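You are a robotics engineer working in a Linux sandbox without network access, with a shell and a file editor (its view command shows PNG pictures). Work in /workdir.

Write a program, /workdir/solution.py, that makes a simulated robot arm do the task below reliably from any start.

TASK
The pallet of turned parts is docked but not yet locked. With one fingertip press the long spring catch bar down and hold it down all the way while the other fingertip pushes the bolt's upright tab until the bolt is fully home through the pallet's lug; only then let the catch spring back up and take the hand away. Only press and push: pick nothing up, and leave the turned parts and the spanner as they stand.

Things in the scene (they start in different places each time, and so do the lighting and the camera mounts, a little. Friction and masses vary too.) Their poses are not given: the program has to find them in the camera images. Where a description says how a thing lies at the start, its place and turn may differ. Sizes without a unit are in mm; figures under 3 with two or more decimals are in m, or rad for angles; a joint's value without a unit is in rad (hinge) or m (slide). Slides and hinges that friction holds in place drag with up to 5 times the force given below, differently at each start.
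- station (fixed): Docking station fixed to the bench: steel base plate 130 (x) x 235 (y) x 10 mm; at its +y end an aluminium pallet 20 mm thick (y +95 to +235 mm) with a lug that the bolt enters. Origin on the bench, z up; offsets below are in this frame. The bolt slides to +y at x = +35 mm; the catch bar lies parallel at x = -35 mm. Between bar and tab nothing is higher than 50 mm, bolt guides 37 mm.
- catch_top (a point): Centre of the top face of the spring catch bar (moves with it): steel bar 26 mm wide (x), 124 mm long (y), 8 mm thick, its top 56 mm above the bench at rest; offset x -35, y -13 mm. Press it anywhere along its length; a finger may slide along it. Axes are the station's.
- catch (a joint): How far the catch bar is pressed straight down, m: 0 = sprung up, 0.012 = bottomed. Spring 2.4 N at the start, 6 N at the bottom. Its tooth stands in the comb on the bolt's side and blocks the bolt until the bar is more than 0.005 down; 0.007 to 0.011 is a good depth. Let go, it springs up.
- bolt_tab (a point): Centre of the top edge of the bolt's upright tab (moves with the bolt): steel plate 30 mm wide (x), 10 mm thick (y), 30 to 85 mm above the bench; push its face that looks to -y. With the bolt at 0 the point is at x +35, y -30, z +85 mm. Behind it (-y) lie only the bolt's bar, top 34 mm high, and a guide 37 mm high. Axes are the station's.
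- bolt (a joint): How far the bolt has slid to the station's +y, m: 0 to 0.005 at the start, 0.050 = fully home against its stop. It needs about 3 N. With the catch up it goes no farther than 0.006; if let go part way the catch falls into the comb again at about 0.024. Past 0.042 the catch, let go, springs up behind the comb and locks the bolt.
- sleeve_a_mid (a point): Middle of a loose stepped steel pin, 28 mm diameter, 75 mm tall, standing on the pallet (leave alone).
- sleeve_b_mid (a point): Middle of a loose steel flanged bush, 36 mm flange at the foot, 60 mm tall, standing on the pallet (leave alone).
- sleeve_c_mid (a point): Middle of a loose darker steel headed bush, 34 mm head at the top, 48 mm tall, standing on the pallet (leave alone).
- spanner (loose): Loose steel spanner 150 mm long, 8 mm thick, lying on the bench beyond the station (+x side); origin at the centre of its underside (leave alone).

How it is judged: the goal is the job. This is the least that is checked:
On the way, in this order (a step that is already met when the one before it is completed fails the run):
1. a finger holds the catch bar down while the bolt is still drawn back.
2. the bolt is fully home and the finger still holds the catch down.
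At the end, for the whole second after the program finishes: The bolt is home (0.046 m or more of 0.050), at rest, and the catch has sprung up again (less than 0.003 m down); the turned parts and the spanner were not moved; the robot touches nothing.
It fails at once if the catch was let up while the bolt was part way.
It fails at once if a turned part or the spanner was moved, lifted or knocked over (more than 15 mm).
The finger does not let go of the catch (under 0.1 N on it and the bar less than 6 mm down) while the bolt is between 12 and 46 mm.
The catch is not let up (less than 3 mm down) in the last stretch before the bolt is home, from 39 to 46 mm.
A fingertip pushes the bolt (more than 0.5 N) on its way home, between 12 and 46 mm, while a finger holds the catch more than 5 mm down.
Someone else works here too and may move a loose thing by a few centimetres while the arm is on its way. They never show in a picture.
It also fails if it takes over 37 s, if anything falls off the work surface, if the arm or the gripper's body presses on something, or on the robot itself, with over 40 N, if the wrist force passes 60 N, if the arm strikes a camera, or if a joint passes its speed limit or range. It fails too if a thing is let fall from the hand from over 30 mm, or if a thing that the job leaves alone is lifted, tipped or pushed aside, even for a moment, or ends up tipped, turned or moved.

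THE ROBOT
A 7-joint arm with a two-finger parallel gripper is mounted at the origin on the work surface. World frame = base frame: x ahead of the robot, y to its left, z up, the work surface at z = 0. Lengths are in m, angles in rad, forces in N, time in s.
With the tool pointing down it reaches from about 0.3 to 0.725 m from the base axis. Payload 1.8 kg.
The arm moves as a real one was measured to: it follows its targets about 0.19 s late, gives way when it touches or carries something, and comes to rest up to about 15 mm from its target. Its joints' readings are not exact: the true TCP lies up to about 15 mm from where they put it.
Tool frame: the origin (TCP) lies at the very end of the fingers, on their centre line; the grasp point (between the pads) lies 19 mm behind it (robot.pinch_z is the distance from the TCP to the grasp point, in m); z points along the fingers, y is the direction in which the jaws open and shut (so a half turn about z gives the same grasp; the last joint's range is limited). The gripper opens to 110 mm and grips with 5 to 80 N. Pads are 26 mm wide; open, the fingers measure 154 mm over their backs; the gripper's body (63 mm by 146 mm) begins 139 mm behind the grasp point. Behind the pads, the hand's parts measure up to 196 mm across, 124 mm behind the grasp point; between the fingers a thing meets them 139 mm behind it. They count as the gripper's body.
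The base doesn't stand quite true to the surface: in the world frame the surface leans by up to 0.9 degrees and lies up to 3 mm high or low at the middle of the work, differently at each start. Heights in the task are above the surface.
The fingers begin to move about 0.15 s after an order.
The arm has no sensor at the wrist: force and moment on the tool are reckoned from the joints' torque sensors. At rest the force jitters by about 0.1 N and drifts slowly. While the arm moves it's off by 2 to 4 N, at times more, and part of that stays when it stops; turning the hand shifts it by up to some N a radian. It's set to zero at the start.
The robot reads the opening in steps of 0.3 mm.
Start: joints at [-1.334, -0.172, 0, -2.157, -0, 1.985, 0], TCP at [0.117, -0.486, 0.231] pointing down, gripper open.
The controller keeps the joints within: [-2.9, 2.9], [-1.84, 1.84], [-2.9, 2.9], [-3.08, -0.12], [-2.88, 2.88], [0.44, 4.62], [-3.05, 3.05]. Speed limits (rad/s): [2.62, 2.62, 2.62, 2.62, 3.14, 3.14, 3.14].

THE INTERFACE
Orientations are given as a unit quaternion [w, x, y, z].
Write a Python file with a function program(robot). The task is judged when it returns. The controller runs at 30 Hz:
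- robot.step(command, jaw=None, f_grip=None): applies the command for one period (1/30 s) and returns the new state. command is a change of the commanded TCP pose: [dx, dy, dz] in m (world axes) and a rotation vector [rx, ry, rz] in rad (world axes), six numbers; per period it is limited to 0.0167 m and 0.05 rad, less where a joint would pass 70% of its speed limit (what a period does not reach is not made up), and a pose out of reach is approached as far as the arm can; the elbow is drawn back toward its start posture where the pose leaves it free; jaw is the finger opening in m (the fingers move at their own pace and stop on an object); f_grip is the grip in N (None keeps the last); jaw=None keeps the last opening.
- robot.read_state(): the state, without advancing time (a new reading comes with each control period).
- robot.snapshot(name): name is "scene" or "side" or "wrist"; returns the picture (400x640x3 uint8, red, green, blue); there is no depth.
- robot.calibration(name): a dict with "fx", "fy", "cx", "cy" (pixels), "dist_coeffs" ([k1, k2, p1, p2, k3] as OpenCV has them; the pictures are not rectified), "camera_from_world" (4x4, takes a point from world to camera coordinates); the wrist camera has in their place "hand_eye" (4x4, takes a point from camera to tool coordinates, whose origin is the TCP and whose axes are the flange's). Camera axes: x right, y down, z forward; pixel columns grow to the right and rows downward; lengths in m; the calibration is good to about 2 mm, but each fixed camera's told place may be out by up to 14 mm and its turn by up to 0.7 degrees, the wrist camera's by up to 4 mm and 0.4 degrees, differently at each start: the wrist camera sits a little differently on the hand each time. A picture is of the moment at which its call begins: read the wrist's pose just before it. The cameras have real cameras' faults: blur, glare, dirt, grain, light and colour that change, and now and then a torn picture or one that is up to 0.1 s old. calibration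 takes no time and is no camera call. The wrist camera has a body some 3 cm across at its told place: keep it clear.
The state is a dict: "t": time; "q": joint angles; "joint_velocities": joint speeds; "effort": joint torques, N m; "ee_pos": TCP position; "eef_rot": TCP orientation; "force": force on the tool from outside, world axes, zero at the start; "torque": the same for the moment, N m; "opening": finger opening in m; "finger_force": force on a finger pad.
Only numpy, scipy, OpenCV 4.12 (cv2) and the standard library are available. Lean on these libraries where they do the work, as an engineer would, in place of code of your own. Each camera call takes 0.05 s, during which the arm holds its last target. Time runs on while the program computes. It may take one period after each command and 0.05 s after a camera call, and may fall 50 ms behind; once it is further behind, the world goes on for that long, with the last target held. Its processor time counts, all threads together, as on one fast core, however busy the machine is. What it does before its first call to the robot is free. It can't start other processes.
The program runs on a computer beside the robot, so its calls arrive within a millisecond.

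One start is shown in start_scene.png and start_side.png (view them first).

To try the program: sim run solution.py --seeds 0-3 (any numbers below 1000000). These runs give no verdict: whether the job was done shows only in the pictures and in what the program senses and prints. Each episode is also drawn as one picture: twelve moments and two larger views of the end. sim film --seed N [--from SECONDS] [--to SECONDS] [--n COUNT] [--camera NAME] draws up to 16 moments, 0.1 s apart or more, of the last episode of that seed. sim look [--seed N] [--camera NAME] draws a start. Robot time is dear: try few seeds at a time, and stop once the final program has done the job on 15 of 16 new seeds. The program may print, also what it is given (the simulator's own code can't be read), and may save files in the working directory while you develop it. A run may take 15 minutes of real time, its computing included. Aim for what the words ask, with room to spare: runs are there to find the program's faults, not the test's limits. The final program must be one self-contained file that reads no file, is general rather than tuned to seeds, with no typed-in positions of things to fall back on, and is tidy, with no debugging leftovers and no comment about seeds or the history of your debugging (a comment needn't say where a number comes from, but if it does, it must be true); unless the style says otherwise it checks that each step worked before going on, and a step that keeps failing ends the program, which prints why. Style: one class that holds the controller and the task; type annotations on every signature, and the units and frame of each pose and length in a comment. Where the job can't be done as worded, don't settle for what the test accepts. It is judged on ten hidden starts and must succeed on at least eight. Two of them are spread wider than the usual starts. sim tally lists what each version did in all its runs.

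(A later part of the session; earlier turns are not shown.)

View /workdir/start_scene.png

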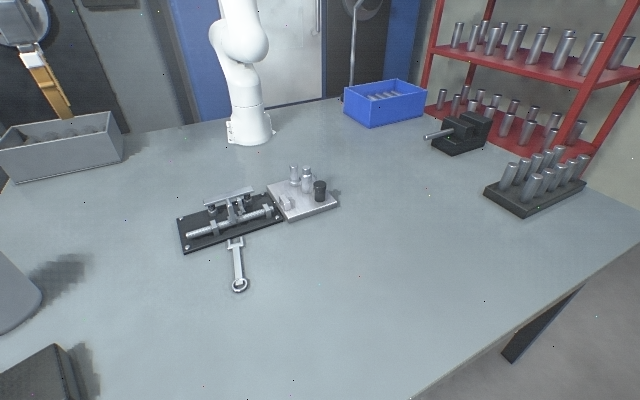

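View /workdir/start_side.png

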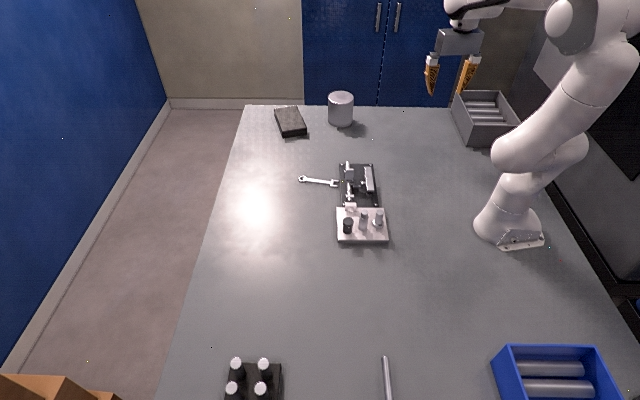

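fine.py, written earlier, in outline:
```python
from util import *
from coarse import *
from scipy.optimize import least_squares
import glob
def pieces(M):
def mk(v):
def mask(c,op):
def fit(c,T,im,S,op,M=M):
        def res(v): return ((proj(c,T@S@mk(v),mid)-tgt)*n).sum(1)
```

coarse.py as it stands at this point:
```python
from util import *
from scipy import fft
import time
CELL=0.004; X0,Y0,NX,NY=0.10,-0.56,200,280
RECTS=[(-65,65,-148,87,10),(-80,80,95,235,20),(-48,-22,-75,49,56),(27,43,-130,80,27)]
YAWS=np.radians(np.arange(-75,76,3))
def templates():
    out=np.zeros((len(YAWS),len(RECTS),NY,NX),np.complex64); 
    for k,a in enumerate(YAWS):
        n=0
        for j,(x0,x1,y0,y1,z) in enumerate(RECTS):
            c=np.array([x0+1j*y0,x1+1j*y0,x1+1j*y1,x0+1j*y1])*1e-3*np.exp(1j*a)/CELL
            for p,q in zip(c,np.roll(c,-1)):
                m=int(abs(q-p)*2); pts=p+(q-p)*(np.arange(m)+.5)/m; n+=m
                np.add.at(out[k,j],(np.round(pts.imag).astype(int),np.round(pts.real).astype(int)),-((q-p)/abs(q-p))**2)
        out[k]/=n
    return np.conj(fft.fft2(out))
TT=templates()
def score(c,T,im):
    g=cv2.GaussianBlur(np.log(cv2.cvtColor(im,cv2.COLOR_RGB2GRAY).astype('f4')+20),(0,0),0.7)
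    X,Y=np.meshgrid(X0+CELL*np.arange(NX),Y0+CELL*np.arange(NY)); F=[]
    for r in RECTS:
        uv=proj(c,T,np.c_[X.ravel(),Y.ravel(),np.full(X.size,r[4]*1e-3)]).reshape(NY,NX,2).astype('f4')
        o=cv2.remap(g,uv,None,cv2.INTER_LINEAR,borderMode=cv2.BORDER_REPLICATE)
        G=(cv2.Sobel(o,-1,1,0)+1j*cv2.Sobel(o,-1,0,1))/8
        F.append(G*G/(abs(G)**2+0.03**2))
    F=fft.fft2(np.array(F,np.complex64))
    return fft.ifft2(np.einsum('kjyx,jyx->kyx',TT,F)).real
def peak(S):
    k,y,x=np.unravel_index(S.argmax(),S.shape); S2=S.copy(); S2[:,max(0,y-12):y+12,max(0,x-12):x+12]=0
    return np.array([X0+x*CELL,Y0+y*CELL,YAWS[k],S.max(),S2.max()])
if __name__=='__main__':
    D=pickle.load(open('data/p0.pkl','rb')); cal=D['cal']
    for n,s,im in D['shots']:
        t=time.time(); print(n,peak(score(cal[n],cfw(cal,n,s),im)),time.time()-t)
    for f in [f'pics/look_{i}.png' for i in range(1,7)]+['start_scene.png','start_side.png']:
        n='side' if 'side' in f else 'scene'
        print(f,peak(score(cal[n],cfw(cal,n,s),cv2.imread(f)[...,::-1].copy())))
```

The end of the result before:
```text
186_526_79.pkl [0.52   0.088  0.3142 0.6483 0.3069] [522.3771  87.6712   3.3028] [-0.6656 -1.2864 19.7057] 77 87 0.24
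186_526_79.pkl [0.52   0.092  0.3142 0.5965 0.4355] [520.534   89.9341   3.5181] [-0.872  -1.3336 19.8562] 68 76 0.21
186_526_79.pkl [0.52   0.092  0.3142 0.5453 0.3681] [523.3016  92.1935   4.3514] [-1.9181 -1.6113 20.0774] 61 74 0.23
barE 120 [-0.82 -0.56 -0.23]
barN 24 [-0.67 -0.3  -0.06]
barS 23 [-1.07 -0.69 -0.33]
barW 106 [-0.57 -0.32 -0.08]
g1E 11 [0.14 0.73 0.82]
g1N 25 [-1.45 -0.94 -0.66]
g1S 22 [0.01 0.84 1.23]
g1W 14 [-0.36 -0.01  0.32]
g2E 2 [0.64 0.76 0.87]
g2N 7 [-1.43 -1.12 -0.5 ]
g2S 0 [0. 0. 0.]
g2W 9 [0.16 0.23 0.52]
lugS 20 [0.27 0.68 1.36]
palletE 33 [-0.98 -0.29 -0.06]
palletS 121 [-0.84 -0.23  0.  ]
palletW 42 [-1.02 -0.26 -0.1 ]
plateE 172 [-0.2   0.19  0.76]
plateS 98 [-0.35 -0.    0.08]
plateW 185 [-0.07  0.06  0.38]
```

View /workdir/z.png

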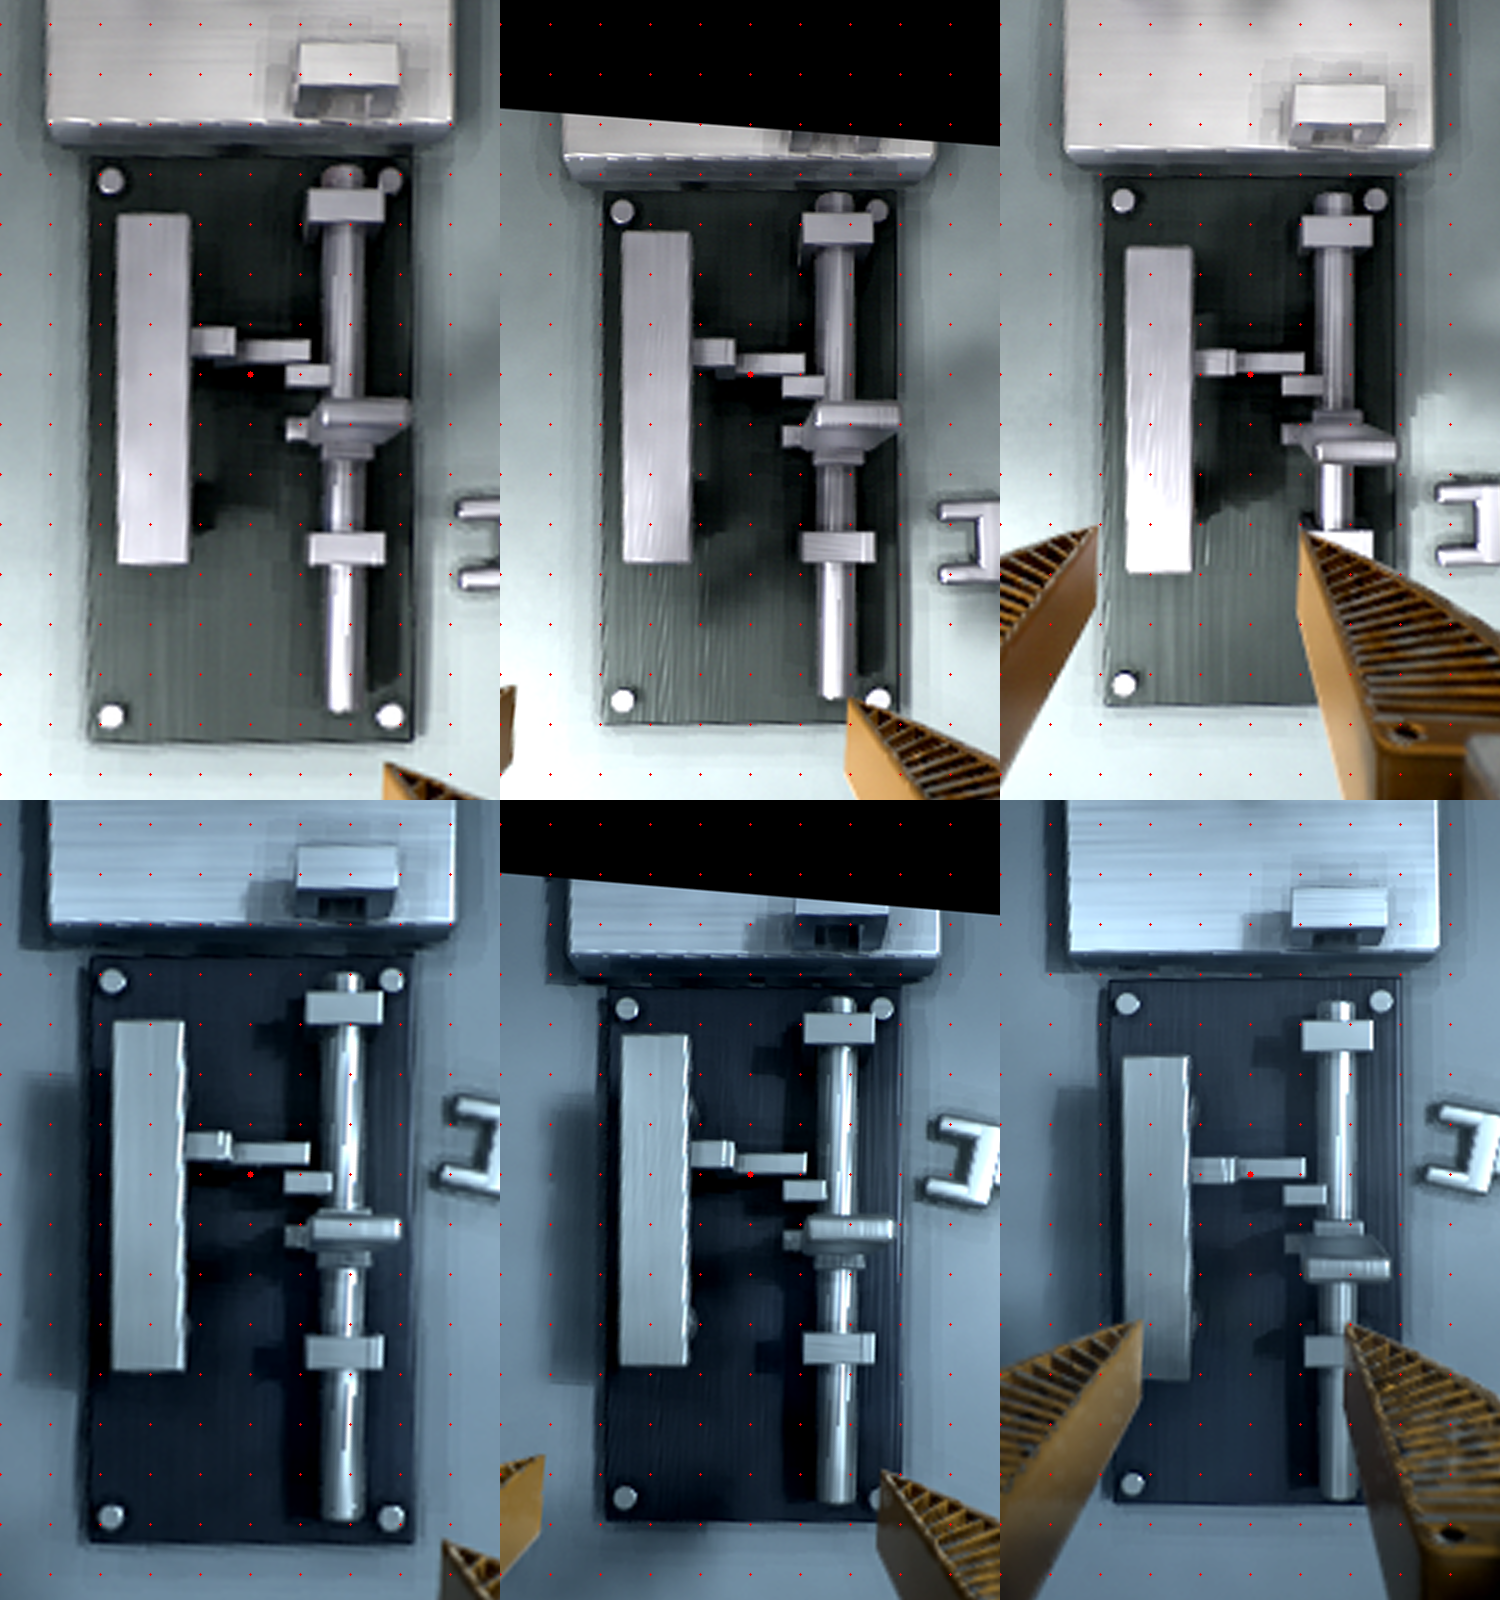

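```bash
cd /workdir; cat > t2.py <<'E'
from fine import *
import fine
M={'plate':[-65,65,-147,88,10,'SEW',-1],'pallet':[-80,80,95,235,20,'SEW',0],'bar':[-48,-22,-75,49,56,'SENW',1],
   'g1':[21,49,-74,-62,37,'SENW',1],'g2':[21,49,54,66,37,'SENW',1],'tooth':[-4,21,0,8,30,'N',1]}
del M['tooth']
V=[]
for f in sorted(glob.glob('data/p*.pkl')):
    D=pickle.load(open(f,'rb')); cal=D['cal']; c=cal['wrist']
    for n,s,im in D['shots'][(3 if 'p0' in f else 0):]:
        if n!='wrist': continue
        T=cfw(cal,n,s); S,p=local(c,T,im,None); V.append([f,c,T,im,S,s['opening']])
for it in range(5):
    acc={}
    for v in V:
        f,c,T,im,S,op=v; S,I=fit(c,T,im,S,op,M); v[4]=S
        if it==4: print(f[-14:],S[:3,3]*1e3,R.from_matrix(S[:3,:3]).as_euler('xyz',degrees=True),(I['ok']&(abs(I['r'])<1)).sum(),(~I['hid']).sum(),np.median(abs(I['r'][I['ok']])).round(2))
        for k in set(I['nm']): acc.setdefault(k,[]).extend(I['out'][I['ok']&(I['nm']==k)])
    for k in sorted(acc):
        m=np.median(acc[k]); 
        if it==4: print(k,len(acc[k]),np.percentile(acc[k],[25,50,75]).round(2))
        if k in('plateS','palletE','palletW') or k[0]=='g':
            i,sg={'W':(0,-1),'E':(1,1),'S':(2,-1),'N':(3,1)}[k[-1]]; M[k[:-1]][i]=round(M[k[:-1]][i]-sg*m,2)
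    print(M)
E
python3 t2.py
```

```text
{'plate': [-65, 65, np.float64(-146.98), 88, 10, 'SEW', -1], 'pallet': [np.float64(-80.49), np.float64(80.75), 95, 235, 20, 'SEW', 0], 'bar': [-48, -22, -75, 49, 56, 'SENW', 1], 'g1': [np.float64(20.96), np.float64(48.91), np.float64(-73.8), np.float64(-61.72), 37, 'SENW', 1], 'g2': [np.float64(21.35), np.float64(49.0), np.float64(55.18), np.float64(67.16), 37, 'SENW', 1]}
{'plate': [-65, 65, np.float64(-146.9), 88, 10, 'SEW', -1], 'pallet': [np.float64(-80.83), np.float64(80.97), 95, 235, 20, 'SEW', 0], 'bar': [-48, -22, -75, 49, 56, 'SENW', 1], 'g1': [np.float64(20.95), np.float64(48.6), np.float64(-73.5), np.float64(-61.06), 37, 'SENW', 1], 'g2': [np.float64(21.95), np.float64(48.99), np.float64(57.42), np.float64(68.52), 37, 'SENW', 1]}
{'plate': [-65, 65, np.float64(-146.85), 88, 10, 'SEW', -1], 'pallet': [np.float64(-81.21), np.float64(81.26), 95, 235, 20, 'SEW', 0], 'bar': [-48, -22, -75, 49, 56, 'SENW', 1], 'g1': [np.float64(20.95), np.float64(48.16), np.float64(-73.09), np.float64(-60.06), 37, 'SENW', 1], 'g2': [np.float64(22.84), np.float64(48.98), np.float64(nan), np.float64(68.41), 37, 'SENW', 1]}
numpy/_core/fromnumeric.py:3860: RuntimeWarning: Mean of empty slice.
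  return _methods._mean(a, axis=axis, dtype=dtype,
numpy/_core/_methods.py:144: RuntimeWarning: invalid value encountered in scalar divide
  ret = ret.dtype.type(ret / rcount)
Traceback (most recent call last):
  File "/workdir/t2.py", line 15, in <module>
    f,c,T,im,S,op=v; S,I=fit(c,T,im,S,op,M); v[4]=S
                         ~~~^^^^^^^^^^^^^^^
  File "/workdir/fine.py", line 28, in fit
    A,B,pol,nm=pieces(M); g=np.sqrt(cv2.cvtColor(im,cv2.COLOR_RGB2GRAY).astype('f4')+10); g=cv2.GaussianBlur(g,(0,0),.6); mk_=mask(c,op)
               ~~~~~~^^^
  File "/workdir/fine.py", line 15, in pieces
    n=max(1,round(L/.016)); e=np.linspace(a,b,n+1)
            ~~~~~^^^^^^^^
ValueError: cannot convert float NaN to integer
```

```bash
cd /workdir; sed -i 's/round(M\[k\[:-1\]\]\[i\]-sg\*m,2)/float(round(M[k[:-1]][i]+sg*m,2))/' t2.py; python3 t2.py
```

```text
{'plate': [-65, 65, -147.02, 88, 10, 'SEW', -1], 'pallet': [-79.51, 79.25, 95, 235, 20, 'SEW', 0], 'bar': [-48, -22, -75, 49, 56, 'SENW', 1], 'g1': [21.04, 49.09, -74.2, -62.28, 37, 'SENW', 1], 'g2': [20.65, 49.0, 52.82, 64.84, 37, 'SENW', 1]}
{'plate': [-65, 65, -147.02, 88, 10, 'SEW', -1], 'pallet': [-79.14, 78.85, 95, 235, 20, 'SEW', 0], 'bar': [-48, -22, -75, 49, 56, 'SENW', 1], 'g1': [21.04, 49.14, -74.47, -62.57, 37, 'SENW', 1], 'g2': [20.64, 48.99, 52.63, 64.51, 37, 'SENW', 1]}
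{'plate': [-65, 65, -147.07, 88, 10, 'SEW', -1], 'pallet': [-78.89, 78.7, 95, 235, 20, 'SEW', 0], 'bar': [-48, -22, -75, 49, 56, 'SENW', 1], 'g1': [21.04, 49.19, -74.56, -62.81, 37, 'SENW', 1], 'g2': [20.65, 49.03, 52.45, 64.35, 37, 'SENW', 1]}
{'plate': [-65, 65, -147.1, 88, 10, 'SEW', -1], 'pallet': [-78.83, 78.58, 95, 235, 20, 'SEW', 0], 'bar': [-48, -22, -75, 49, 56, 'SENW', 1], 'g1': [21.01, 49.23, -74.7, -62.92, 37, 'SENW', 1], 'g2': [20.71, 49.07, 52.3, 64.24, 37, 'SENW', 1]}
data/p0.pkl [506.0997  18.0938   4.8896] [ -0.444   -2.6259 -11.7903] 71 77 0.22
data/p0.pkl [510.1532  24.1853   6.1429] [  0.4503  -1.9681 -11.8711] 65 70 0.23
data/p0.pkl [506.7675  24.6061   6.3732] [  0.6223  -2.2837 -11.4305] 51 56 0.17
81_620_126.pkl [632.3787 127.9219   7.595 ] [  0.5167  -1.1925 -15.7709] 63 85 0.38
81_620_126.pkl [631.6942 129.8192  14.7923] [  0.2531  -3.8373 -15.2956] 48 70 0.21
81_620_126.pkl [633.6156 130.5791   7.8459] [  0.8571  -2.2981 -15.8032] 54 70 0.23
83_584_-26.pkl [601.412  -31.7333   6.4725] [ -0.668   -1.0726 -21.4874] 86 86 0.23
83_584_-26.pkl [600.6087 -28.8722   5.8749] [ -0.817   -1.2477 -21.381 ] 73 77 0.25
83_584_-26.pkl [604.1841 -29.1766   6.7997] [ -0.5498  -0.9904 -21.3222] 61 72 0.24
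685_586_31.pkl [593.3291  20.0452   7.8993] [-0.4786 -1.3706  5.206 ] 70 87 0.23
685_586_31.pkl [592.0418  22.8025   7.777 ] [-0.3209 -1.8201  5.4473] 66 78 0.21
685_586_31.pkl [595.647   23.4028   8.8876] [-0.2671 -2.0156  5.375 ] 55 68 0.27
2686_670_8.pkl [670.8275   5.6907   7.363 ] [-1.1299 -0.9151 -0.568 ] 62 86 0.47
2686_670_8.pkl [671.953    8.7922  11.3157] [-1.3732 -3.7435 -0.9027] 44 72 0.59
2686_670_8.pkl [672.7638   8.4256   7.1507] [-0.5577 -1.703  -0.4512] 49 69 0.3
186_526_79.pkl [522.5917  87.3968   4.4837] [-1.2103 -1.2817 19.8348] 83 85 0.23
186_526_79.pkl [520.7333  89.7036   4.3092] [-1.2154 -1.483  19.9297] 75 76 0.23
186_526_79.pkl [523.8345  91.2684   6.2583] [-0.7609 -1.6753 19.9503] 69 71 0.25
barE 144 [-0.76 -0.38 -0.21]
barN 33 [-0.85 -0.63 -0.42]
barS 26 [-0.92 -0.52 -0.33]
barW 118 [-1.2  -0.58 -0.33]
g1E 13 [-0.45  0.02  0.2 ]
g1N 31 [-0.28 -0.07  0.06]
g1S 28 [0.01 0.09 0.33]
g1W 17 [-0.48  0.02  0.44]
g2E 16 [-0.03  0.    0.2 ]
g2N 32 [-0.16 -0.04  0.03]
g2S 30 [-0.02  0.05  0.23]
g2W 18 [-0.38 -0.    0.28]
palletE 42 [-0.37 -0.07  0.19]
palletS 152 [-0.97 -0.28  0.02]
palletW 53 [-0.34 -0.12  0.03]
plateE 196 [-0.37 -0.05  0.36]
plateS 112 [-0.08  0.07  0.32]
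plateW 219 [-0.22 -0.01  0.32]
{'plate': [-65, 65, -147.17, 88, 10, 'SEW', -1], 'pallet': [-78.71, 78.51, 95, 235, 20, 'SEW', 0], 'bar': [-48, -22, -75, 49, 56, 'SENW', 1], 'g1': [20.99, 49.25, -74.79, -62.99, 37, 'SENW', 1], 'g2': [20.71, 49.07, 52.25, 64.2, 37, 'SENW', 1]}
```

```bash
cd /workdir; cat > t3.py <<'E'
from fine import *
M={'plate':[-65,65,-147,88,10,'SEW',-1],'pallet':[-78.7,78.7,95.5,235,20,'SEW',0],'bar':[-47.5,-22.5,-74.5,48.5,56,'SENW',1],
   'g1':[21,49,-75,-63,37,'SENW',1],'g2':[21,49,52,64,37,'SENW',1]}
rays={k:[] for k in range(4)}; tiles=[]
for f in sorted(glob.glob('data/p*.pkl')):
    D=pickle.load(open(f,'rb')); cal=D['cal']; c=cal['wrist']
    for n,s,im in D['shots'][(3 if 'p0' in f else 0):]:
        if n!='wrist': continue
        T=cfw(cal,n,s); S,p=local(c,T,im,None); S,I=fit(c,T,im,S,s['opening'],M); S,I=fit(c,T,im,S,s['opening'],M)
        if (I['ok']&(abs(I['r'])<1)).sum()/(~I['hid']).sum()<.8: continue
        out=[]
        for k,(x,y) in enumerate([(-56,-137),(56,-137),(-56,78),(56,78)]):
            o=ortho(c,T@S,im,.014,(x/1e3-.008,x/1e3+.008),(y/1e3-.008,y/1e3+.008),.0002,False)[...,1].astype(float)
            b=o>(o[30:50,30:50].mean()+np.percentile(o,20))/2; yy,xx=np.nonzero(b)
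            out+=[x-8+xx.mean()*.2,y+7.8-yy.mean()*.2,np.sqrt(b.sum()/np.pi)*.2]
        print(np.array(out).round(1),(np.linalg.inv(T@S)[:3,3]*1e3).round())
    big=cv2.resize(im[200:280,270:390,::-1],None,fx=5,fy=5,interpolation=cv2.INTER_CUBIC)
    n,s,im=[x for x in D['shots'] if x[0]=='wrist'][-1]; big=cv2.resize(im[200:280,270:390,::-1],None,fx=5,fy=5,interpolation=cv2.INTER_CUBIC)
    for p in proj(c,np.linalg.inv(c['hand_eye']),[[x,sg*s['opening']/2,0] for x in(-.013,0,.013) for sg in(-1,1)]):
        cv2.circle(big,tuple(((p-[270,200]+.5)*5).astype(int).tolist()),2,(0,255,0),-1)
    tiles.append(big); print(s['opening'],c['hand_eye'][:3,3])
cv2.imwrite('z.png',np.vstack([np.hstack(tiles[:3]),np.hstack(tiles[3:6])]))
L=D['log']; 
for st,cmd in L[125:230:3]: print(round(st['t'],2),cmd*1e3,(st['ee_pos']-cmd)*1e3,st['force'])
E
python3 t3.py; python3 -c "import matplotlib"
```

View /workdir/z.png

```text
[ -54.9 -134.7    4.9   54.6 -134.9    5.1  -54.9   77.     4.8   55.5   76.5    5.8] [  35. -177.  492.]
[ -54.8 -135.4    4.7   55.3 -135.     5.1  -55.3   76.     4.6   54.1   77.9    7.1] [ 15. -97. 419.]
[ -55.2 -134.7    5.    54.9 -134.7    5.1  -53.5   75.6    5.8   55.6   76.4    6.9] [  25. -144.  358.]
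0.066054 [ 0.0715  0.0083 -0.2229]
[ -54.8 -135.6    4.6   58.2 -136.4    5.6  -55.6   76.2    4.5   54.5   76.3    4.8] [  4.   6. 327.]
0.064092 [ 0.0715  0.0083 -0.2229]
[ -55.2 -135.8    4.6   54.9 -135.6    4.8  -55.2   75.6    4.9   54.3   75.     5.3] [ -7. -65. 387.]
[ -55.6 -136.2    4.9   55.1 -135.1    4.7  -55.4   76.4    5.1   54.    75.3    5.6] [ -1. -67. 306.]
[ -55.7 -136.1    5.    54.9 -137.8    7.6  -55.    75.6    5.1   55.4   75.8    5. ] [ -6.   3. 326.]
0.064092 [ 0.0715  0.0083 -0.2229]
[ -54.7 -135.5    4.8   55.6 -135.6    5.   -54.7   75.8    4.8   54.9   75.7    4.9] [  7. -48. 385.]
[ -55.  -135.5    5.    56.1 -134.7    5.6  -55.1   76.5    4.9   54.4   75.6    5.5] [ 13. -52. 305.]
[ -54.9 -136.2    4.9   55.7 -136.1    7.6  -55.    75.9    4.8   55.5   76.2    4.7] [ 16.  17. 321.]
0.064092 [ 0.0715  0.0083 -0.2229]
[ -55.3 -135.8    4.9   53.6 -137.7    7.6  -55.5   75.8    4.6   54.4   75.9    4.9] [ 18.   6. 322.]
0.064092 [ 0.0715  0.0083 -0.2229]
[ -55.4 -135.5    4.9   54.6 -135.5    5.   -55.3   76.3    5.1   54.2   75.5    5.1] [ 14. -75. 387.]
[ -55.3 -135.8    4.9   54.9 -135.5    5.   -55.6   76.5    5.2   53.8   75.7    5.5] [ 18. -78. 307.]
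[ -53.1 -139.8    5.3   53.6 -137.8    7.6  -55.3   76.     5.1   55.    75.9    4.9] [ 21. -10. 324.]
0.064092 [ 0.0715  0.0083 -0.2229]
4.38 [566.1722 -43.6373 170.    ] [-2.9236  4.7431  0.1382] [ 5.9636 11.2375 -0.2691]
4.48 [566.1722 -43.6373 170.    ] [-2.8352  4.2575  0.2024] [ 6.3907 11.0941 -0.4805]
4.63 [566.1722 -43.6373 166.5625] [-2.7879  4.1459  3.6376] [ 6.0609 11.2323 -0.2016]
4.73 [566.1722 -43.6373 157.5   ] [-2.8807  4.2542 12.3515] [ 6.0637 11.4957  0.3133]
4.83 [566.1722 -43.6373 144.6875] [-3.467   4.4387 22.868 ] [ 6.5915 12.4498 -0.1676]
4.93 [566.1722 -43.6373 130.    ] [-2.654   4.5724 31.3863] [ 7.0877 11.0156  2.8972]
5.03 [566.1722 -43.6373 115.3125] [-1.0558  4.4043 34.5931] [ 6.7477 11.2007  2.529 ]
5.13 [566.1722 -43.6373 102.5   ] [-0.478   4.2517 31.9337] [ 7.8247 10.1366  1.1407]
5.23 [566.1722 -43.6373  93.4375] [-0.7754  4.2163 24.6068] [6.8858 9.6833 1.7657]
5.33 [566.1722 -43.6373  90.    ] [-1.4578  4.3183 13.722 ] [ 6.6482  8.6752 -0.5684]
5.43 [566.1722 -43.6373  90.    ] [-2.1003  4.4787  3.9004] [ 6.5943 10.7994  2.0124]
5.53 [566.1722 -43.6373  90.    ] [-2.3435  4.5889 -0.2429] [ 7.089  11.5022  0.5447]
5.63 [566.1722 -43.6373  90.    ] [-2.1226  4.4804 -0.5863] [ 7.1704 11.7963  0.9769]
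5.73 [566.1722 -43.6373  90.    ] [-1.8635  4.4034 -0.5911] [ 7.0509 11.5511  0.3822]
5.83 [566.1722 -43.6373  90.    ] [-1.8192  4.2938 -0.6414] [ 7.1382 11.3682  0.5405]
5.98 [565.2427 -40.7767  90.8594] [-0.8862  1.1905 -1.5766] [ 7.0492 11.0741  0.9868]
6.08 [562.7923 -33.2352  93.125 ] [ 1.5836 -5.9591 -3.8767] [ 6.9767 10.2293  0.6012]
6.18 [559.328  -22.5729  96.3281] [  5.2765 -13.8567  -6.9622] [ 7.1579  8.8389 -0.8286]
6.28 [555.3566 -10.3504 100.    ] [  9.9361 -19.7307  -9.4566] [ 6.3398  9.0821 -0.7711]
6.38 [551.3853   1.8722 103.6719] [ 13.7598 -22.1312 -10.7339] [ 7.0512 10.9801 -1.0687]
6.48 [547.9209  12.5344 106.875 ] [ 15.7185 -20.6474 -10.6043] [ 8.4619  8.4606 -0.1216]
6.58 [545.4705  20.076  109.1406] [ 15.7806 -15.4132  -9.0434] [ 6.1064  9.1432 -0.7528]
6.68 [544.541   22.9366 110.    ] [14.035  -7.2165 -6.2549] [ 5.6848 10.9995 -0.6694]
6.78 [544.541   22.9366 110.    ] [11.6576  0.0161 -3.4561] [ 7.4878  9.9971 -0.8237]
6.88 [544.541   22.9366 110.    ] [10.0375  2.7449 -1.9515] [ 8.4907 10.418  -1.2139]
6.98 [544.541   22.9366 110.    ] [ 9.1345  2.5328 -1.6616] [ 8.6366 10.4884 -1.6789]
7.08 [544.541   22.9366 110.    ] [ 8.7148  1.3911 -1.9772] [ 8.1413 11.5524 -1.9093]
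7.18 [544.541   22.9366 110.    ] [ 8.4741  0.3116 -2.2292] [ 7.6353 11.0895 -0.9997]
7.28 [544.541   22.9366 110.    ] [ 8.4134 -0.1943 -2.314 ] [ 7.7894 11.0239 -1.5827]
7.38 [544.541   22.9366 110.    ] [ 8.4077 -0.2313 -2.3468] [ 7.7328 10.6073 -1.4158]
7.48 [544.541   22.9366 110.    ] [ 8.3816 -0.1039 -2.3753] [ 7.7722 10.8926 -1.1106]
Traceback (most recent call last):
  File "<string>", line 1, in <module>
    import matplotlib
ModuleNotFoundError: No module named 'matplotlib'
```

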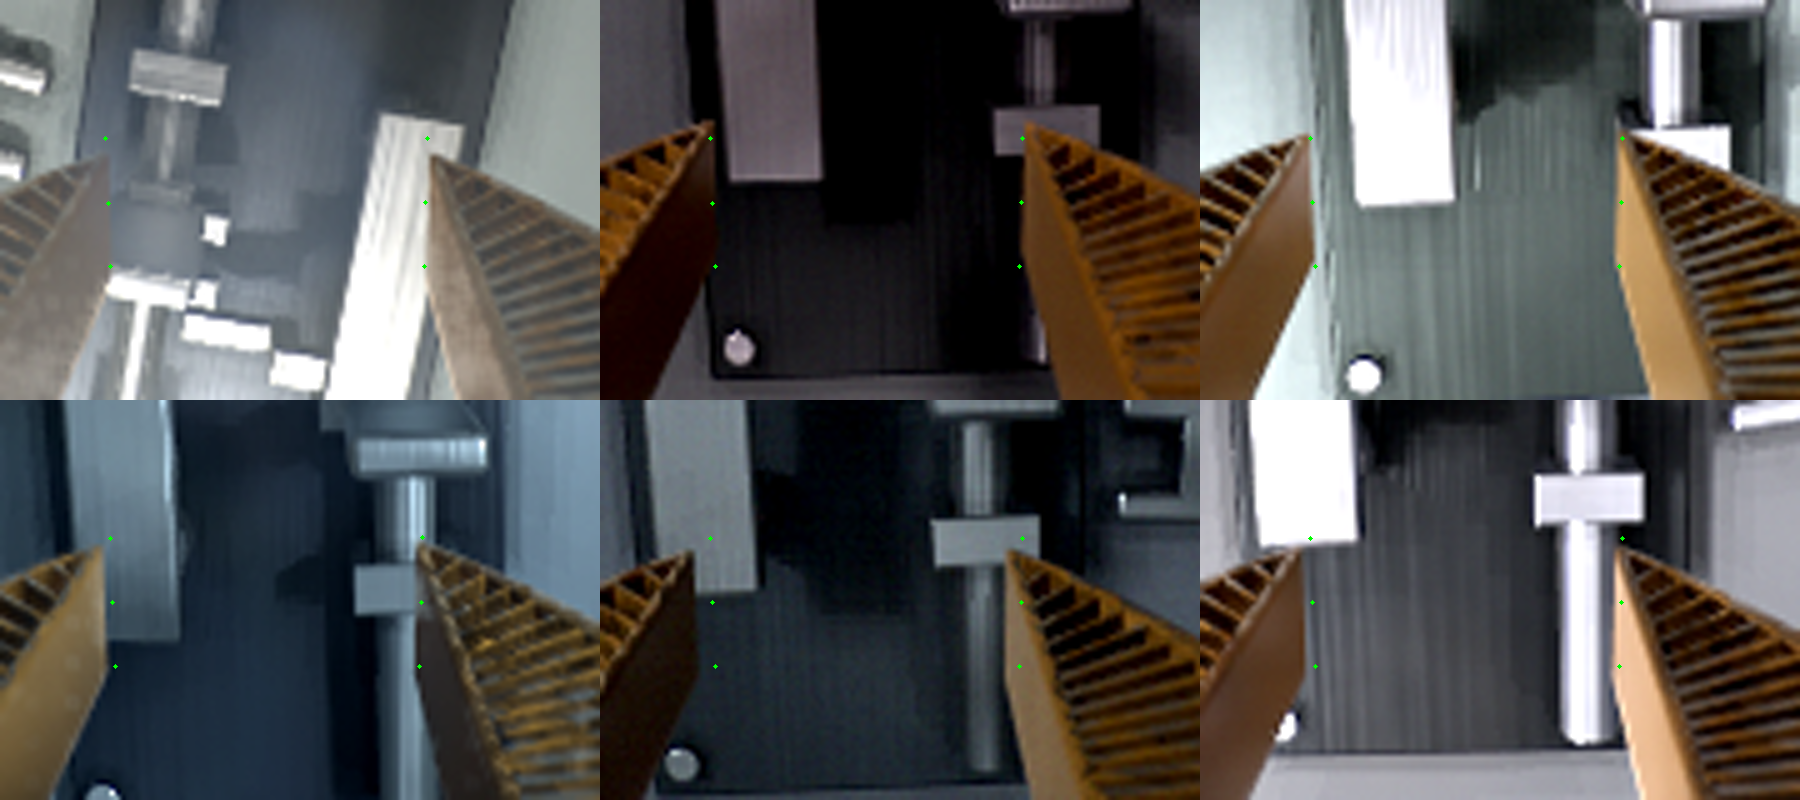

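```bash
cd /workdir; cat > solution.py <<'E'
"""Lock a docked pallet: one fingertip holds the catch bar down, the other pushes the bolt home.

Lengths are in m, angles in rad, forces in N and times in s unless a comment says otherwise.
Frames: "world" is the robot's base frame as the joint readings give it, "station" has its origin
on the bench with z up and the bolt sliding to +y, "tool" has its origin at the TCP.
A pose is a 4x4 matrix; a_from_b takes a point from frame b to frame a.
"""
from collections import deque
from typing import Any, Callable, Optional

import cv2
import numpy as np
from scipy import fft, ndimage
from scipy.optimize import least_squares
from scipy.spatial.transform import Rotation

# A level rectangle in the station frame, mm: (x0, x1, y0, y1, z).
Face = tuple[float, float, float, float, float]


class StepFailed(Exception):
    """A step of the job did not work; the message says why."""


class PalletLocker:
    """Finds the station, controls the arm and does the job."""

    # Top faces of the station's parts (station frame, mm), catch up and bolt at 0.
    PLATE: Face = (-65, 65, -147, 88, 10)
    PALLET: Face = (-78.7, 78.7, 95.5, 235, 20)
    BAR: Face = (-47.5, -22.5, -74.5, 48.5, 56)
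    ROD: Face = (27, 43, -130, 73, 27)
    TAB: Face = (20.5, 49.5, -34.5, -25.5, 85)
    GUIDES: tuple[Face, ...] = ((21, 49, -75, -63, 37), (21, 49, 52, 64, 37))
    SCREWS: tuple[Face, ...] = tuple(
        (x - 4.8, x + 4.8, y - 4.8, y + 4.8, 14) for x in (-55, 55) for y in (-135.6, 75.8))

    # Search grid for the station: cell size and corner in m (world x, y), size in cells, turns in rad.
    CELL = 0.004
    GRID_CORNER = (0.10, -0.56)
    GRID_SHAPE = (280, 200)
    YAWS = np.radians(np.arange(-75, 76, 3))

    # The hand's places: TCP in the station frame, m.
    VIEW = (0.0, -0.115, 0.150)    # the wrist camera sees the whole mechanism
    HOVER = (0.0, -0.060, 0.105)   # above the start of the stroke, clear of the tab's top
    READY = (0.0, -0.060, 0.066)   # one finger just above the bar, the other behind the tab
    BOTTOM_Z = 0.044               # the bar's top when bottomed
    HOME_Y = 0.002                 # the finger's side touches the tab of a bolt that is home
    OPENING = 0.067                # m; puts the tips over the middles of the bar and the tab
    # The hand points down, jaws along the station's x, wrist camera toward the pallet.
    STATION_FROM_HAND = Rotation.from_matrix([[0, 1, 0], [1, 0, 0], [0, 0, -1]])

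    PERIOD = 1 / 30
    LAG_PERIODS = 6                # the arm follows its targets this late
    TRIM_GAIN = 2.5                # 1/s; integral gain against joint friction and load
    TRIM_LIMIT = np.array([0.03] * 3 + [0.08] * 3)  # m and rad, world axes

    def __init__(self, robot: Any) -> None:
        self.templates = self.outline_spectra()
        self.robot = robot
        self.cameras = {name: robot.calibration(name) for name in ("scene", "side", "wrist")}
        self.state = robot.read_state()
        self.station = np.eye(4)   # world_from_station
        self.goal = self.tool()    # world_from_tool, where the hand should be
        self.sent = self.goal      # world_from_tool, what the arm has been told
        self.trim = np.zeros(6)    # from goal to sent: m and rotation vector, world axes
        self.past_goals = deque([self.goal] * self.LAG_PERIODS, maxlen=self.LAG_PERIODS)
        self.forces = deque([self.state["force"]], maxlen=4)  # N, world axes

    # ---------------------------------------------------------------- geometry

    @staticmethod
    def pose(position: Any, rotation: Rotation) -> np.ndarray:
        """Pose from a position (m) and a rotation, both in the same frame."""
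        matrix = np.eye(4)
        matrix[:3, :3] = rotation.as_matrix()
        matrix[:3, 3] = position
        return matrix

    @staticmethod
    def difference(to: np.ndarray, start: np.ndarray) -> np.ndarray:
        """Shift (m) and rotation vector (rad), world axes, from one world pose to another."""
        turn = Rotation.from_matrix(to[:3, :3] @ start[:3, :3].T)
        return np.r_[to[:3, 3] - start[:3, 3], turn.as_rotvec()]

    def shifted(self, start: np.ndarray, change: np.ndarray) -> np.ndarray:
        """A world pose after a shift (m) and a rotation vector (rad), world axes."""
        turn = Rotation.from_rotvec(change[3:]) * Rotation.from_matrix(start[:3, :3])
        return self.pose(start[:3, 3] + change[:3], turn)

    def tool(self) -> np.ndarray:
        """Measured world_from_tool."""
        return self.pose(self.state["ee_pos"], Rotation.from_quat(self.state["eef_rot"], scalar_first=True))

    def tcp(self) -> np.ndarray:
        """Measured TCP position, m, station frame."""
        return self.station[:3, :3].T @ (self.state["ee_pos"] - self.station[:3, 3])

    def force(self) -> np.ndarray:
        """Smoothed force reading, N, station axes; it carries an offset."""
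        return self.station[:3, :3].T @ np.mean(self.forces, axis=0)

    def hand_at(self, place: Any) -> np.ndarray:
        """world_from_tool of the working hand with its TCP at a place (m, station frame)."""
        return self.station @ self.pose(place, self.STATION_FROM_HAND)

    # ------------------------------------------------------------------ vision

    def picture(self, name: str) -> tuple[np.ndarray, np.ndarray]:
        """A grey picture and the camera_from_world at which it was taken."""
        self.state = self.robot.read_state()
        camera = self.cameras[name]
        view = np.linalg.inv(self.tool() @ camera["hand_eye"]) if name == "wrist" else camera["camera_from_world"]
        return cv2.cvtColor(self.robot.snapshot(name), cv2.COLOR_RGB2GRAY).astype(np.float32), view

    def project(self, name: str, camera_from_frame: np.ndarray, points: np.ndarray) -> np.ndarray:
        """Pixels (column, row) of points (m) given in some frame."""
        camera = self.cameras[name]
        seen = points @ camera_from_frame[:3, :3].T + camera_from_frame[:3, 3]
        rays = seen[..., :2] / np.maximum(seen[..., 2:], 1e-3)
        if np.any(camera["dist_coeffs"]):
            rays = cv2.projectPoints(seen.reshape(-1, 3), np.zeros(3), np.zeros(3), np.eye(3),
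                                     np.asarray(camera["dist_coeffs"]))[0].reshape(rays.shape)
        return rays * (camera["fx"], camera["fy"]) + (camera["cx"], camera["cy"])

    @staticmethod
    def edges(face: Face, polarity: int, sides: str = "SENW", spacing: float = 0.016) -> np.ndarray:
        """A face's sides (S is -y, E is +x) cut into pieces about `spacing` m long, anticlockwise.

        Each row is start and end (m, station frame) and the polarity: +1 if the face is brighter
        than what lies around it, -1 if darker, 0 if it may be either.
        """
        x0, x1, y0, y1, z = np.array(face) / 1000
        corners = np.array([[x0, y0, z], [x1, y0, z], [x1, y1, z], [x0, y1, z], [x0, y0, z]])
        rows = []
        for side, start, end in zip("SENW", corners, corners[1:]):
            if side in sides:
                length = np.linalg.norm(end - start)
                inset = (end - start) * 0.003 / length
                cuts = np.linspace(start + inset, end - inset, max(1, round(length / spacing)) + 1)
                rows += [np.r_[a, b, polarity] for a, b in zip(cuts, cuts[1:])]
        return np.array(rows)

    def outline_spectra(self) -> np.ndarray:
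        """Fourier transforms of the station's main outlines, by turn and face, on the search grid.

        An edge is stored as its unit normal squared (a complex number), which drops its polarity.
        """
        faces = (self.PLATE, self.PALLET, self.BAR, self.ROD)
        outlines = [self.edges(face, 0, spacing=self.CELL / 2) for face in faces]
        count = sum(map(len, outlines))
        drawn = np.zeros((len(self.YAWS), len(faces), *self.GRID_SHAPE), np.complex64)
        for layers, yaw in zip(drawn, self.YAWS):
            for layer, rows in zip(layers, outlines):
                start, end = ((rows[:, i] + 1j * rows[:, i + 1]) * np.exp(1j * yaw) / self.CELL for i in (0, 3))
                middle = np.round((start + end) / 2)
                normal = 1j * (end - start) / np.abs(end - start)
                np.add.at(layer, (middle.imag.astype(int), middle.real.astype(int)), normal ** 2 / count)
        return np.conj(fft.fft2(drawn))

    def match_outlines(self, name: str, grey: np.ndarray, view: np.ndarray, turns: Any = slice(None)) -> np.ndarray:
        """How well (-1 to 1) the station's outlines match a picture, by turn, y cell and x cell."""
        level = cv2.GaussianBlur(np.log(grey + 20), (0, 0), 0.7)
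        y, x = np.indices(self.GRID_SHAPE) * self.CELL
        normals = []
        for face in (self.PLATE, self.PALLET, self.BAR, self.ROD):
            plane = np.dstack([x + self.GRID_CORNER[0], y + self.GRID_CORNER[1], np.full_like(x, face[4] / 1000)])
            pixels = self.project(name, view, plane).astype(np.float32)
            above = cv2.remap(level, pixels, None, cv2.INTER_LINEAR, borderMode=cv2.BORDER_REPLICATE)
            slope = (cv2.Sobel(above, -1, 1, 0) + 1j * cv2.Sobel(above, -1, 0, 1)) / 8
            normals.append(slope ** 2 / (np.abs(slope) ** 2 + 0.03 ** 2))
        spectra = fft.fft2(np.array(normals, np.complex64))
        return fft.ifft2(np.einsum("kjyx,jyx->kyx", self.templates[turns], spectra)).real

    def grid_pose(self, yaw: float, row: float, column: float) -> np.ndarray:
        """world_from_station for a turn (rad) and a cell of the search grid."""
        x, y = np.array(self.GRID_CORNER) + self.CELL * np.array([column, row])
        return self.pose((x, y, 0), Rotation.from_euler("z", yaw))

    def hand_mask(self) -> np.ndarray:
        """Pixels of the wrist picture that the fingers and the gripper's body may cover."""
        camera_from_tool = np.linalg.inv(self.cameras["wrist"]["hand_eye"])
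        mask = np.zeros((400, 640), np.uint8)
        profile = ((0, 0), (0.015, -0.04), (0.03, -0.12), (0, -0.12))  # m: out from the pad, tool z
        for side in (-1, 1):
            finger = np.array([(x, side * (self.state["opening"] / 2 + out), z)
                               for x in (-0.013, 0.013) for out, z in profile])
            outline = cv2.convexHull(self.project("wrist", camera_from_tool, finger).astype(np.int32))
            cv2.fillConvexPoly(mask, outline, 1)
        mask[330:] = 1
        return cv2.dilate(mask, np.ones((13, 13), np.uint8))

    def edge_contrast(self, level: np.ndarray, camera_from_station: np.ndarray, edges: np.ndarray,
                      offsets: np.ndarray) -> tuple[np.ndarray, np.ndarray, np.ndarray]:
        """Contrast across each edge at offsets (pixels) along its inward normal in the wrist picture.

        Returns the contrasts, the normals and the pixels sampled along each edge.
        """
        start, end = (self.project("wrist", camera_from_station, edges[:, i:i + 3]) for i in (0, 3))
        along = (end - start) / np.linalg.norm(end - start, axis=1, keepdims=True)
        normals = np.c_[along[:, 1], -along[:, 0]]
        pixels = np.linspace(start, end, 9, axis=1)

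        def brightness(shifts: np.ndarray) -> np.ndarray:
            spots = pixels[:, :, None] + normals[:, None, None] * shifts[:, None]
            values = cv2.remap(level, spots.reshape(len(edges), -1, 2).astype(np.float32), None, cv2.INTER_CUBIC)
            return values.reshape(spots.shape[:3]).mean(axis=1)

        rise = brightness(offsets + 0.5) - brightness(offsets - 0.5)
        return np.where(edges[:, 6:] == 0, np.abs(rise), rise * edges[:, 6:]), normals, pixels

    def fit_station(self, level: np.ndarray, view: np.ndarray, guess: np.ndarray,
                    depth: float = 0.0) -> tuple[np.ndarray, float]:
        """Fit the station's edges, with the catch `depth` m down, to a wrist picture.

        Returns world_from_station and the share of the edges in sight that fit to a pixel.
        """
        bar = (*self.BAR[:4], self.BAR[4] - 1000 * depth)
        edges = np.vstack([self.edges(self.PLATE, -1, "SEW", 0.03), self.edges(self.PALLET, 0, "SEW", 0.03),
                           self.edges(bar, 1, "EW"), self.edges(bar, 1, "SN", 0.008)]
                          + [self.edges(face, 1) for face in self.GUIDES + self.SCREWS])
        middles = (edges[:, :3] + edges[:, 3:6]) / 2
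        mask = self.hand_mask()
        station = guess
        for reach in (7, 5, 3, 2):  # pixels
            offsets = np.arange(-reach, reach + 0.1, 0.25)
            contrast, normals, pixels = self.edge_contrast(level, view @ station, edges, offsets)
            in_sight = ~cv2.remap(mask, pixels.astype(np.float32), None, cv2.INTER_NEAREST, borderValue=1).any(axis=1)
            best = offsets[contrast.argmax(axis=1)]
            found = in_sight & (np.abs(best) < reach) & (contrast.max(axis=1) > 0.2)
            if found.sum() < 15:
                return guess, 0.0
            seen = self.project("wrist", view @ station, middles) + normals * best[:, None]

            def misfit(change: np.ndarray) -> np.ndarray:
                """Distances to the edges seen (pixels), then the station's lean, which must be small."""
                trial = self.shifted(station, change)
                gaps = ((self.project("wrist", view @ trial, middles) - seen) * normals).sum(axis=1)
                return np.r_[gaps[found], trial[:2, 2] / 0.04]

            result = least_squares(misfit, np.zeros(6), loss="cauchy", f_scale=reach / 4,
                                   x_scale=[0.001] * 3 + [0.01] * 3, ftol=1e-4)
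            station = self.shifted(station, result.x)
        return station, float((np.abs(result.fun[:-2]) < 1).sum() / in_sight.sum())

    @staticmethod
    def levelled(grey: np.ndarray) -> np.ndarray:
        """A grey picture with its grain smoothed and its highlights compressed."""
        return cv2.GaussianBlur(np.sqrt(grey + 10), (0, 0), 0.6)

    def find_station(self) -> None:
        """Find the station roughly, where the two fixed cameras agree."""
        for _ in range(3):
            # Each match is spread over the cameras' calibration error before the two are added.
            scores = [self.match_outlines(name, *self.picture(name)) for name in ("scene", "side")]
            agreed = sum(ndimage.maximum_filter(score, size=(1, 11, 11)) for score in scores) / 2
            if agreed.max() > 0.4:
                turn, row, column = np.argwhere(agreed == agreed.max()).mean(axis=0)
                self.station = self.grid_pose(self.YAWS[round(turn)], row, column)
                return
        raise StepFailed("the fixed cameras do not show the station")

    def search_nearby(self, grey: np.ndarray, view: np.ndarray) -> np.ndarray:
        """world_from_station that best matches a wrist picture, within 50 mm and 0.15 rad of the estimate."""
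        turns = np.abs(self.YAWS - np.arctan2(self.station[1, 0], self.station[0, 0])) < 0.15
        score = self.match_outlines("wrist", grey, view, turns)
        y, x = np.indices(self.GRID_SHAPE) * self.CELL
        far = np.hypot(x + self.GRID_CORNER[0] - self.station[0, 3], y + self.GRID_CORNER[1] - self.station[1, 3]) > 0.05
        score[:, far] = -1
        turn, row, column = np.unravel_index(score.argmax(), score.shape)
        return self.grid_pose(self.YAWS[turns][turn], row, column)

    def refine_station(self, search: bool = False) -> None:
        """Measure the station from the hand with the wrist camera, which cancels the arm's own errors."""
        for _ in range(4):
            grey, view = self.picture("wrist")
            guess = self.search_nearby(grey, view) if search else self.station
            station, share = self.fit_station(self.levelled(grey), view, guess)
            if share > 0.55:
                self.station = station
                return
            self.hold(0.2)
        raise StepFailed(f"the wrist picture does not fit the station ({share:.0%} of its edges)")

    # ------------------------------------------------------------------ motion

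    def tick(self, goal: np.ndarray, gain: float) -> None:
        """One control period toward a world_from_tool; `gain` (1/s) trims out the following error."""
        error = self.difference(self.past_goals[0], self.tool())
        self.trim = np.clip(self.trim + gain * self.PERIOD * error, -self.TRIM_LIMIT, self.TRIM_LIMIT)
        target = self.shifted(goal, self.trim)
        self.state = self.robot.step(self.difference(target, self.sent), jaw=self.OPENING)
        self.goal, self.sent = goal, target
        self.past_goals.append(goal)
        self.forces.append(self.state["force"])

    def hold(self, duration: float, gain: float = 0.0) -> None:
        """Keep the present goal for a time."""
        for _ in range(round(duration / self.PERIOD)):
            self.tick(self.goal, gain)

    def move(self, place: Any, duration: float, gain: float = 0.0) -> None:
        """Move smoothly in a straight line to a place (m, station frame)."""
        start, change = self.goal, self.difference(self.hand_at(place), self.goal)
        # The last joint's range allows the large turn from the start posture only anticlockwise.
        if change[5] < -np.pi / 2:
            change[3:] *= 1 - 2 * np.pi / np.linalg.norm(change[3:])
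        for u in np.linspace(0, 1, round(duration / self.PERIOD) + 1)[1:]:
            self.tick(self.shifted(start, change * u * u * (3 - 2 * u)), gain)

    def settle(self, tolerance: float, patience: float = 1.5) -> float:
        """Trim until the TCP is within `tolerance` m of its goal or time is up; returns the distance, m."""
        self.hold(0.2, self.TRIM_GAIN)
        for _ in range(round(patience / self.PERIOD)):
            distance = float(np.linalg.norm(self.difference(self.goal, self.tool())[:3]))
            if distance < tolerance:
                break
            self.tick(self.goal, self.TRIM_GAIN)
        self.hold(0.25)
        return distance

    def creep(self, place: Any, speed: float, stop: Callable[[], bool]) -> bool:
        """Move toward a place (m, station frame) at `speed` m/s; returns True as soon as `stop` does."""
        start, change = self.goal, self.difference(self.hand_at(place), self.goal)
        periods = max(1, round(np.linalg.norm(change[:3]) / speed / self.PERIOD))
        for u in np.linspace(0, 1, periods + 1)[1:]:
            self.tick(self.shifted(start, change * u), self.TRIM_GAIN)
            if stop():
                return True
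        return False

    # -------------------------------------------------------------------- task

    def approach(self) -> None:
        """Bring one finger over the bar and the other behind the tab, looking again at each stage."""
        self.move(self.VIEW, 3.6)
        self.hold(0.5)
        self.refine_station(search=True)
        self.move(self.HOVER, 1.0)
        self.settle(0.003)
        self.refine_station()
        self.move(self.READY, 1.0, self.TRIM_GAIN)
        self.settle(0.0015)
        self.refine_station()


def program(robot: Any) -> None:
    """Entry point."""
    PalletLocker(robot).run()
E
cat > devtail.py <<'E'

import pickle as _pk, time as _tm
np.set_printoptions(precision=1,suppress=True,linewidth=170)
class Dev(PalletLocker):
    def __init__(s,r):
        s.log=[]; s.shots=[]; s.mark=''; super().__init__(r)
    def tick(s,g,k):
        super().tick(g,k); Si=np.linalg.inv(s.station)
        s.log.append(dict(t=s.state['t'],tcp=s.tcp(),goal=(Si@s.goal)[:3,3],sent=(Si@s.sent)[:3,3],F=Si[:3,:3]@s.state['force'],rot=Si[:3,:3]@s.difference(s.tool(),s.goal)[3:],op=s.state['opening'],ff=s.state['finger_force'],q=s.state['q'],mark=s.mark))
    def picture(s,n):
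        st=s.robot.read_state(); snap=s.robot.snapshot; box=[]
        class P:
            def __getattr__(_,a): return getattr(real,a)
            def snapshot(_,n): box.append(real.snapshot(n)); return box[-1]
        real=s.robot; s.robot=P(); o=super().picture(n); s.robot=real
        s.shots.append(dict(n=n,state=st,im=box[0],view=o[1],station=s.station.copy(),mark=s.mark)); return o
    def fit_station(s,*a,**k):
        S,sh=super().fit_station(*a,**k); print(f" fit t={s.state['t']:.1f} share {sh:.2f}",S[:3,3]*1e3,Rotation.from_matrix(S[:3,:3]).as_euler('xyz',degrees=True),'tcp',(np.linalg.inv(S)@s.tool())[:3,3]*1e3); return S,sh
    def save(s):
        p=s.shots[0]['im']; name=f"data/r_{int(s.cameras['scene']['camera_from_world'][0,3]*1e5)}.pkl"
        _pk.dump(dict(cal=s.cameras,log=s.log,shots=s.shots),open(name,'wb')); print(name)
E
cat > exp1.py <<'E'
def program(robot):
    s=Dev(robot)
    try:
        s.find_station(); s.approach(); f0=s.force(); s.mark='press'
        print(s.creep((0,-.06,.025),.010,lambda:s.force()[2]-f0[2]>14),s.tcp()*1e3)
        s.mark='hold'; s.hold(.5); s.picture('wrist'); z=s.tcp()[2]+.002
        s.mark='ease'; s.move((0,-.06,z),.4); s.settle(.001); s.picture('wrist'); s.mark='push'
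        print(s.creep((0,.025,z),.02,lambda:s.force()[1]-f0[1]<-28),s.tcp()*1e3)
        s.mark='hold'; s.hold(.5); s.picture('wrist'); y=s.tcp()[1]-.004
        s.mark='back'; s.move((0,y,z),.5); s.settle(.001); s.picture('wrist')
        s.mark='up'; s.move((0,y,.12),1.2,2.5); s.move((.06,-.115,.15),1.2); s.hold(.5); s.picture('wrist')
    finally: s.save()
E
cat solution.py devtail.py exp1.py > dev.py; sim run dev.py --seeds 4
cat > show.py <<'E'
import pickle,sys,numpy as np
np.set_printoptions(precision=1,suppress=True,linewidth=170,floatmode='fixed',sign=' ')
L=pickle.load(open(sys.argv[1],'rb'))['log']; f0=None
L=[l for l in L if l['t']>float(sys.argv[2])]
f0=[l for l in L if l['mark']][0]['F']
for l in L[::int(sys.argv[3])]: print(f"{l['t']:.2f} {l['mark']:6}",'tcp',l['tcp']*1e3,'goal',l['goal']*1e3,'sent',l['sent']*1e3,'F',l['F']-f0,'rot',np.degrees(l['rot']),f"{l['op']*1e3:.1f} {l['ff']:.1f}")
E
```

```text
seed 4: ran (26.53 s, 0.23 s of it while the program computed)
  peaks (forces smoothed over 0.04 s; joint_speed as a share of its limit): {'wrist_N': 20.65, 'joint_speed': 0.17}
  printed:
     fit t=4.4 share 0.99 [602.2 -30.8   6.7] [ -0.9  -1.2 -21.4] tcp [ -26.5 -111.7  143.3]
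     fit t=6.2 share 1.00 [604.1 -29.6   7. ] [ -0.5  -1.2 -21.4] tcp [ -0.9 -62.  105.9]
     fit t=9.0 share 0.98 [603.5 -28.4   7.1] [ -0.4  -1.3 -21.4] tcp [  1.4 -60.5  66. ]
    True [ -1.3 -60.8  45.1]
    False [-1.5  3.7 46.9]
    data/r_-21072.pkl
seed 4 drawn, picture: /workdir/pics/film_7_4.png
1 run
```

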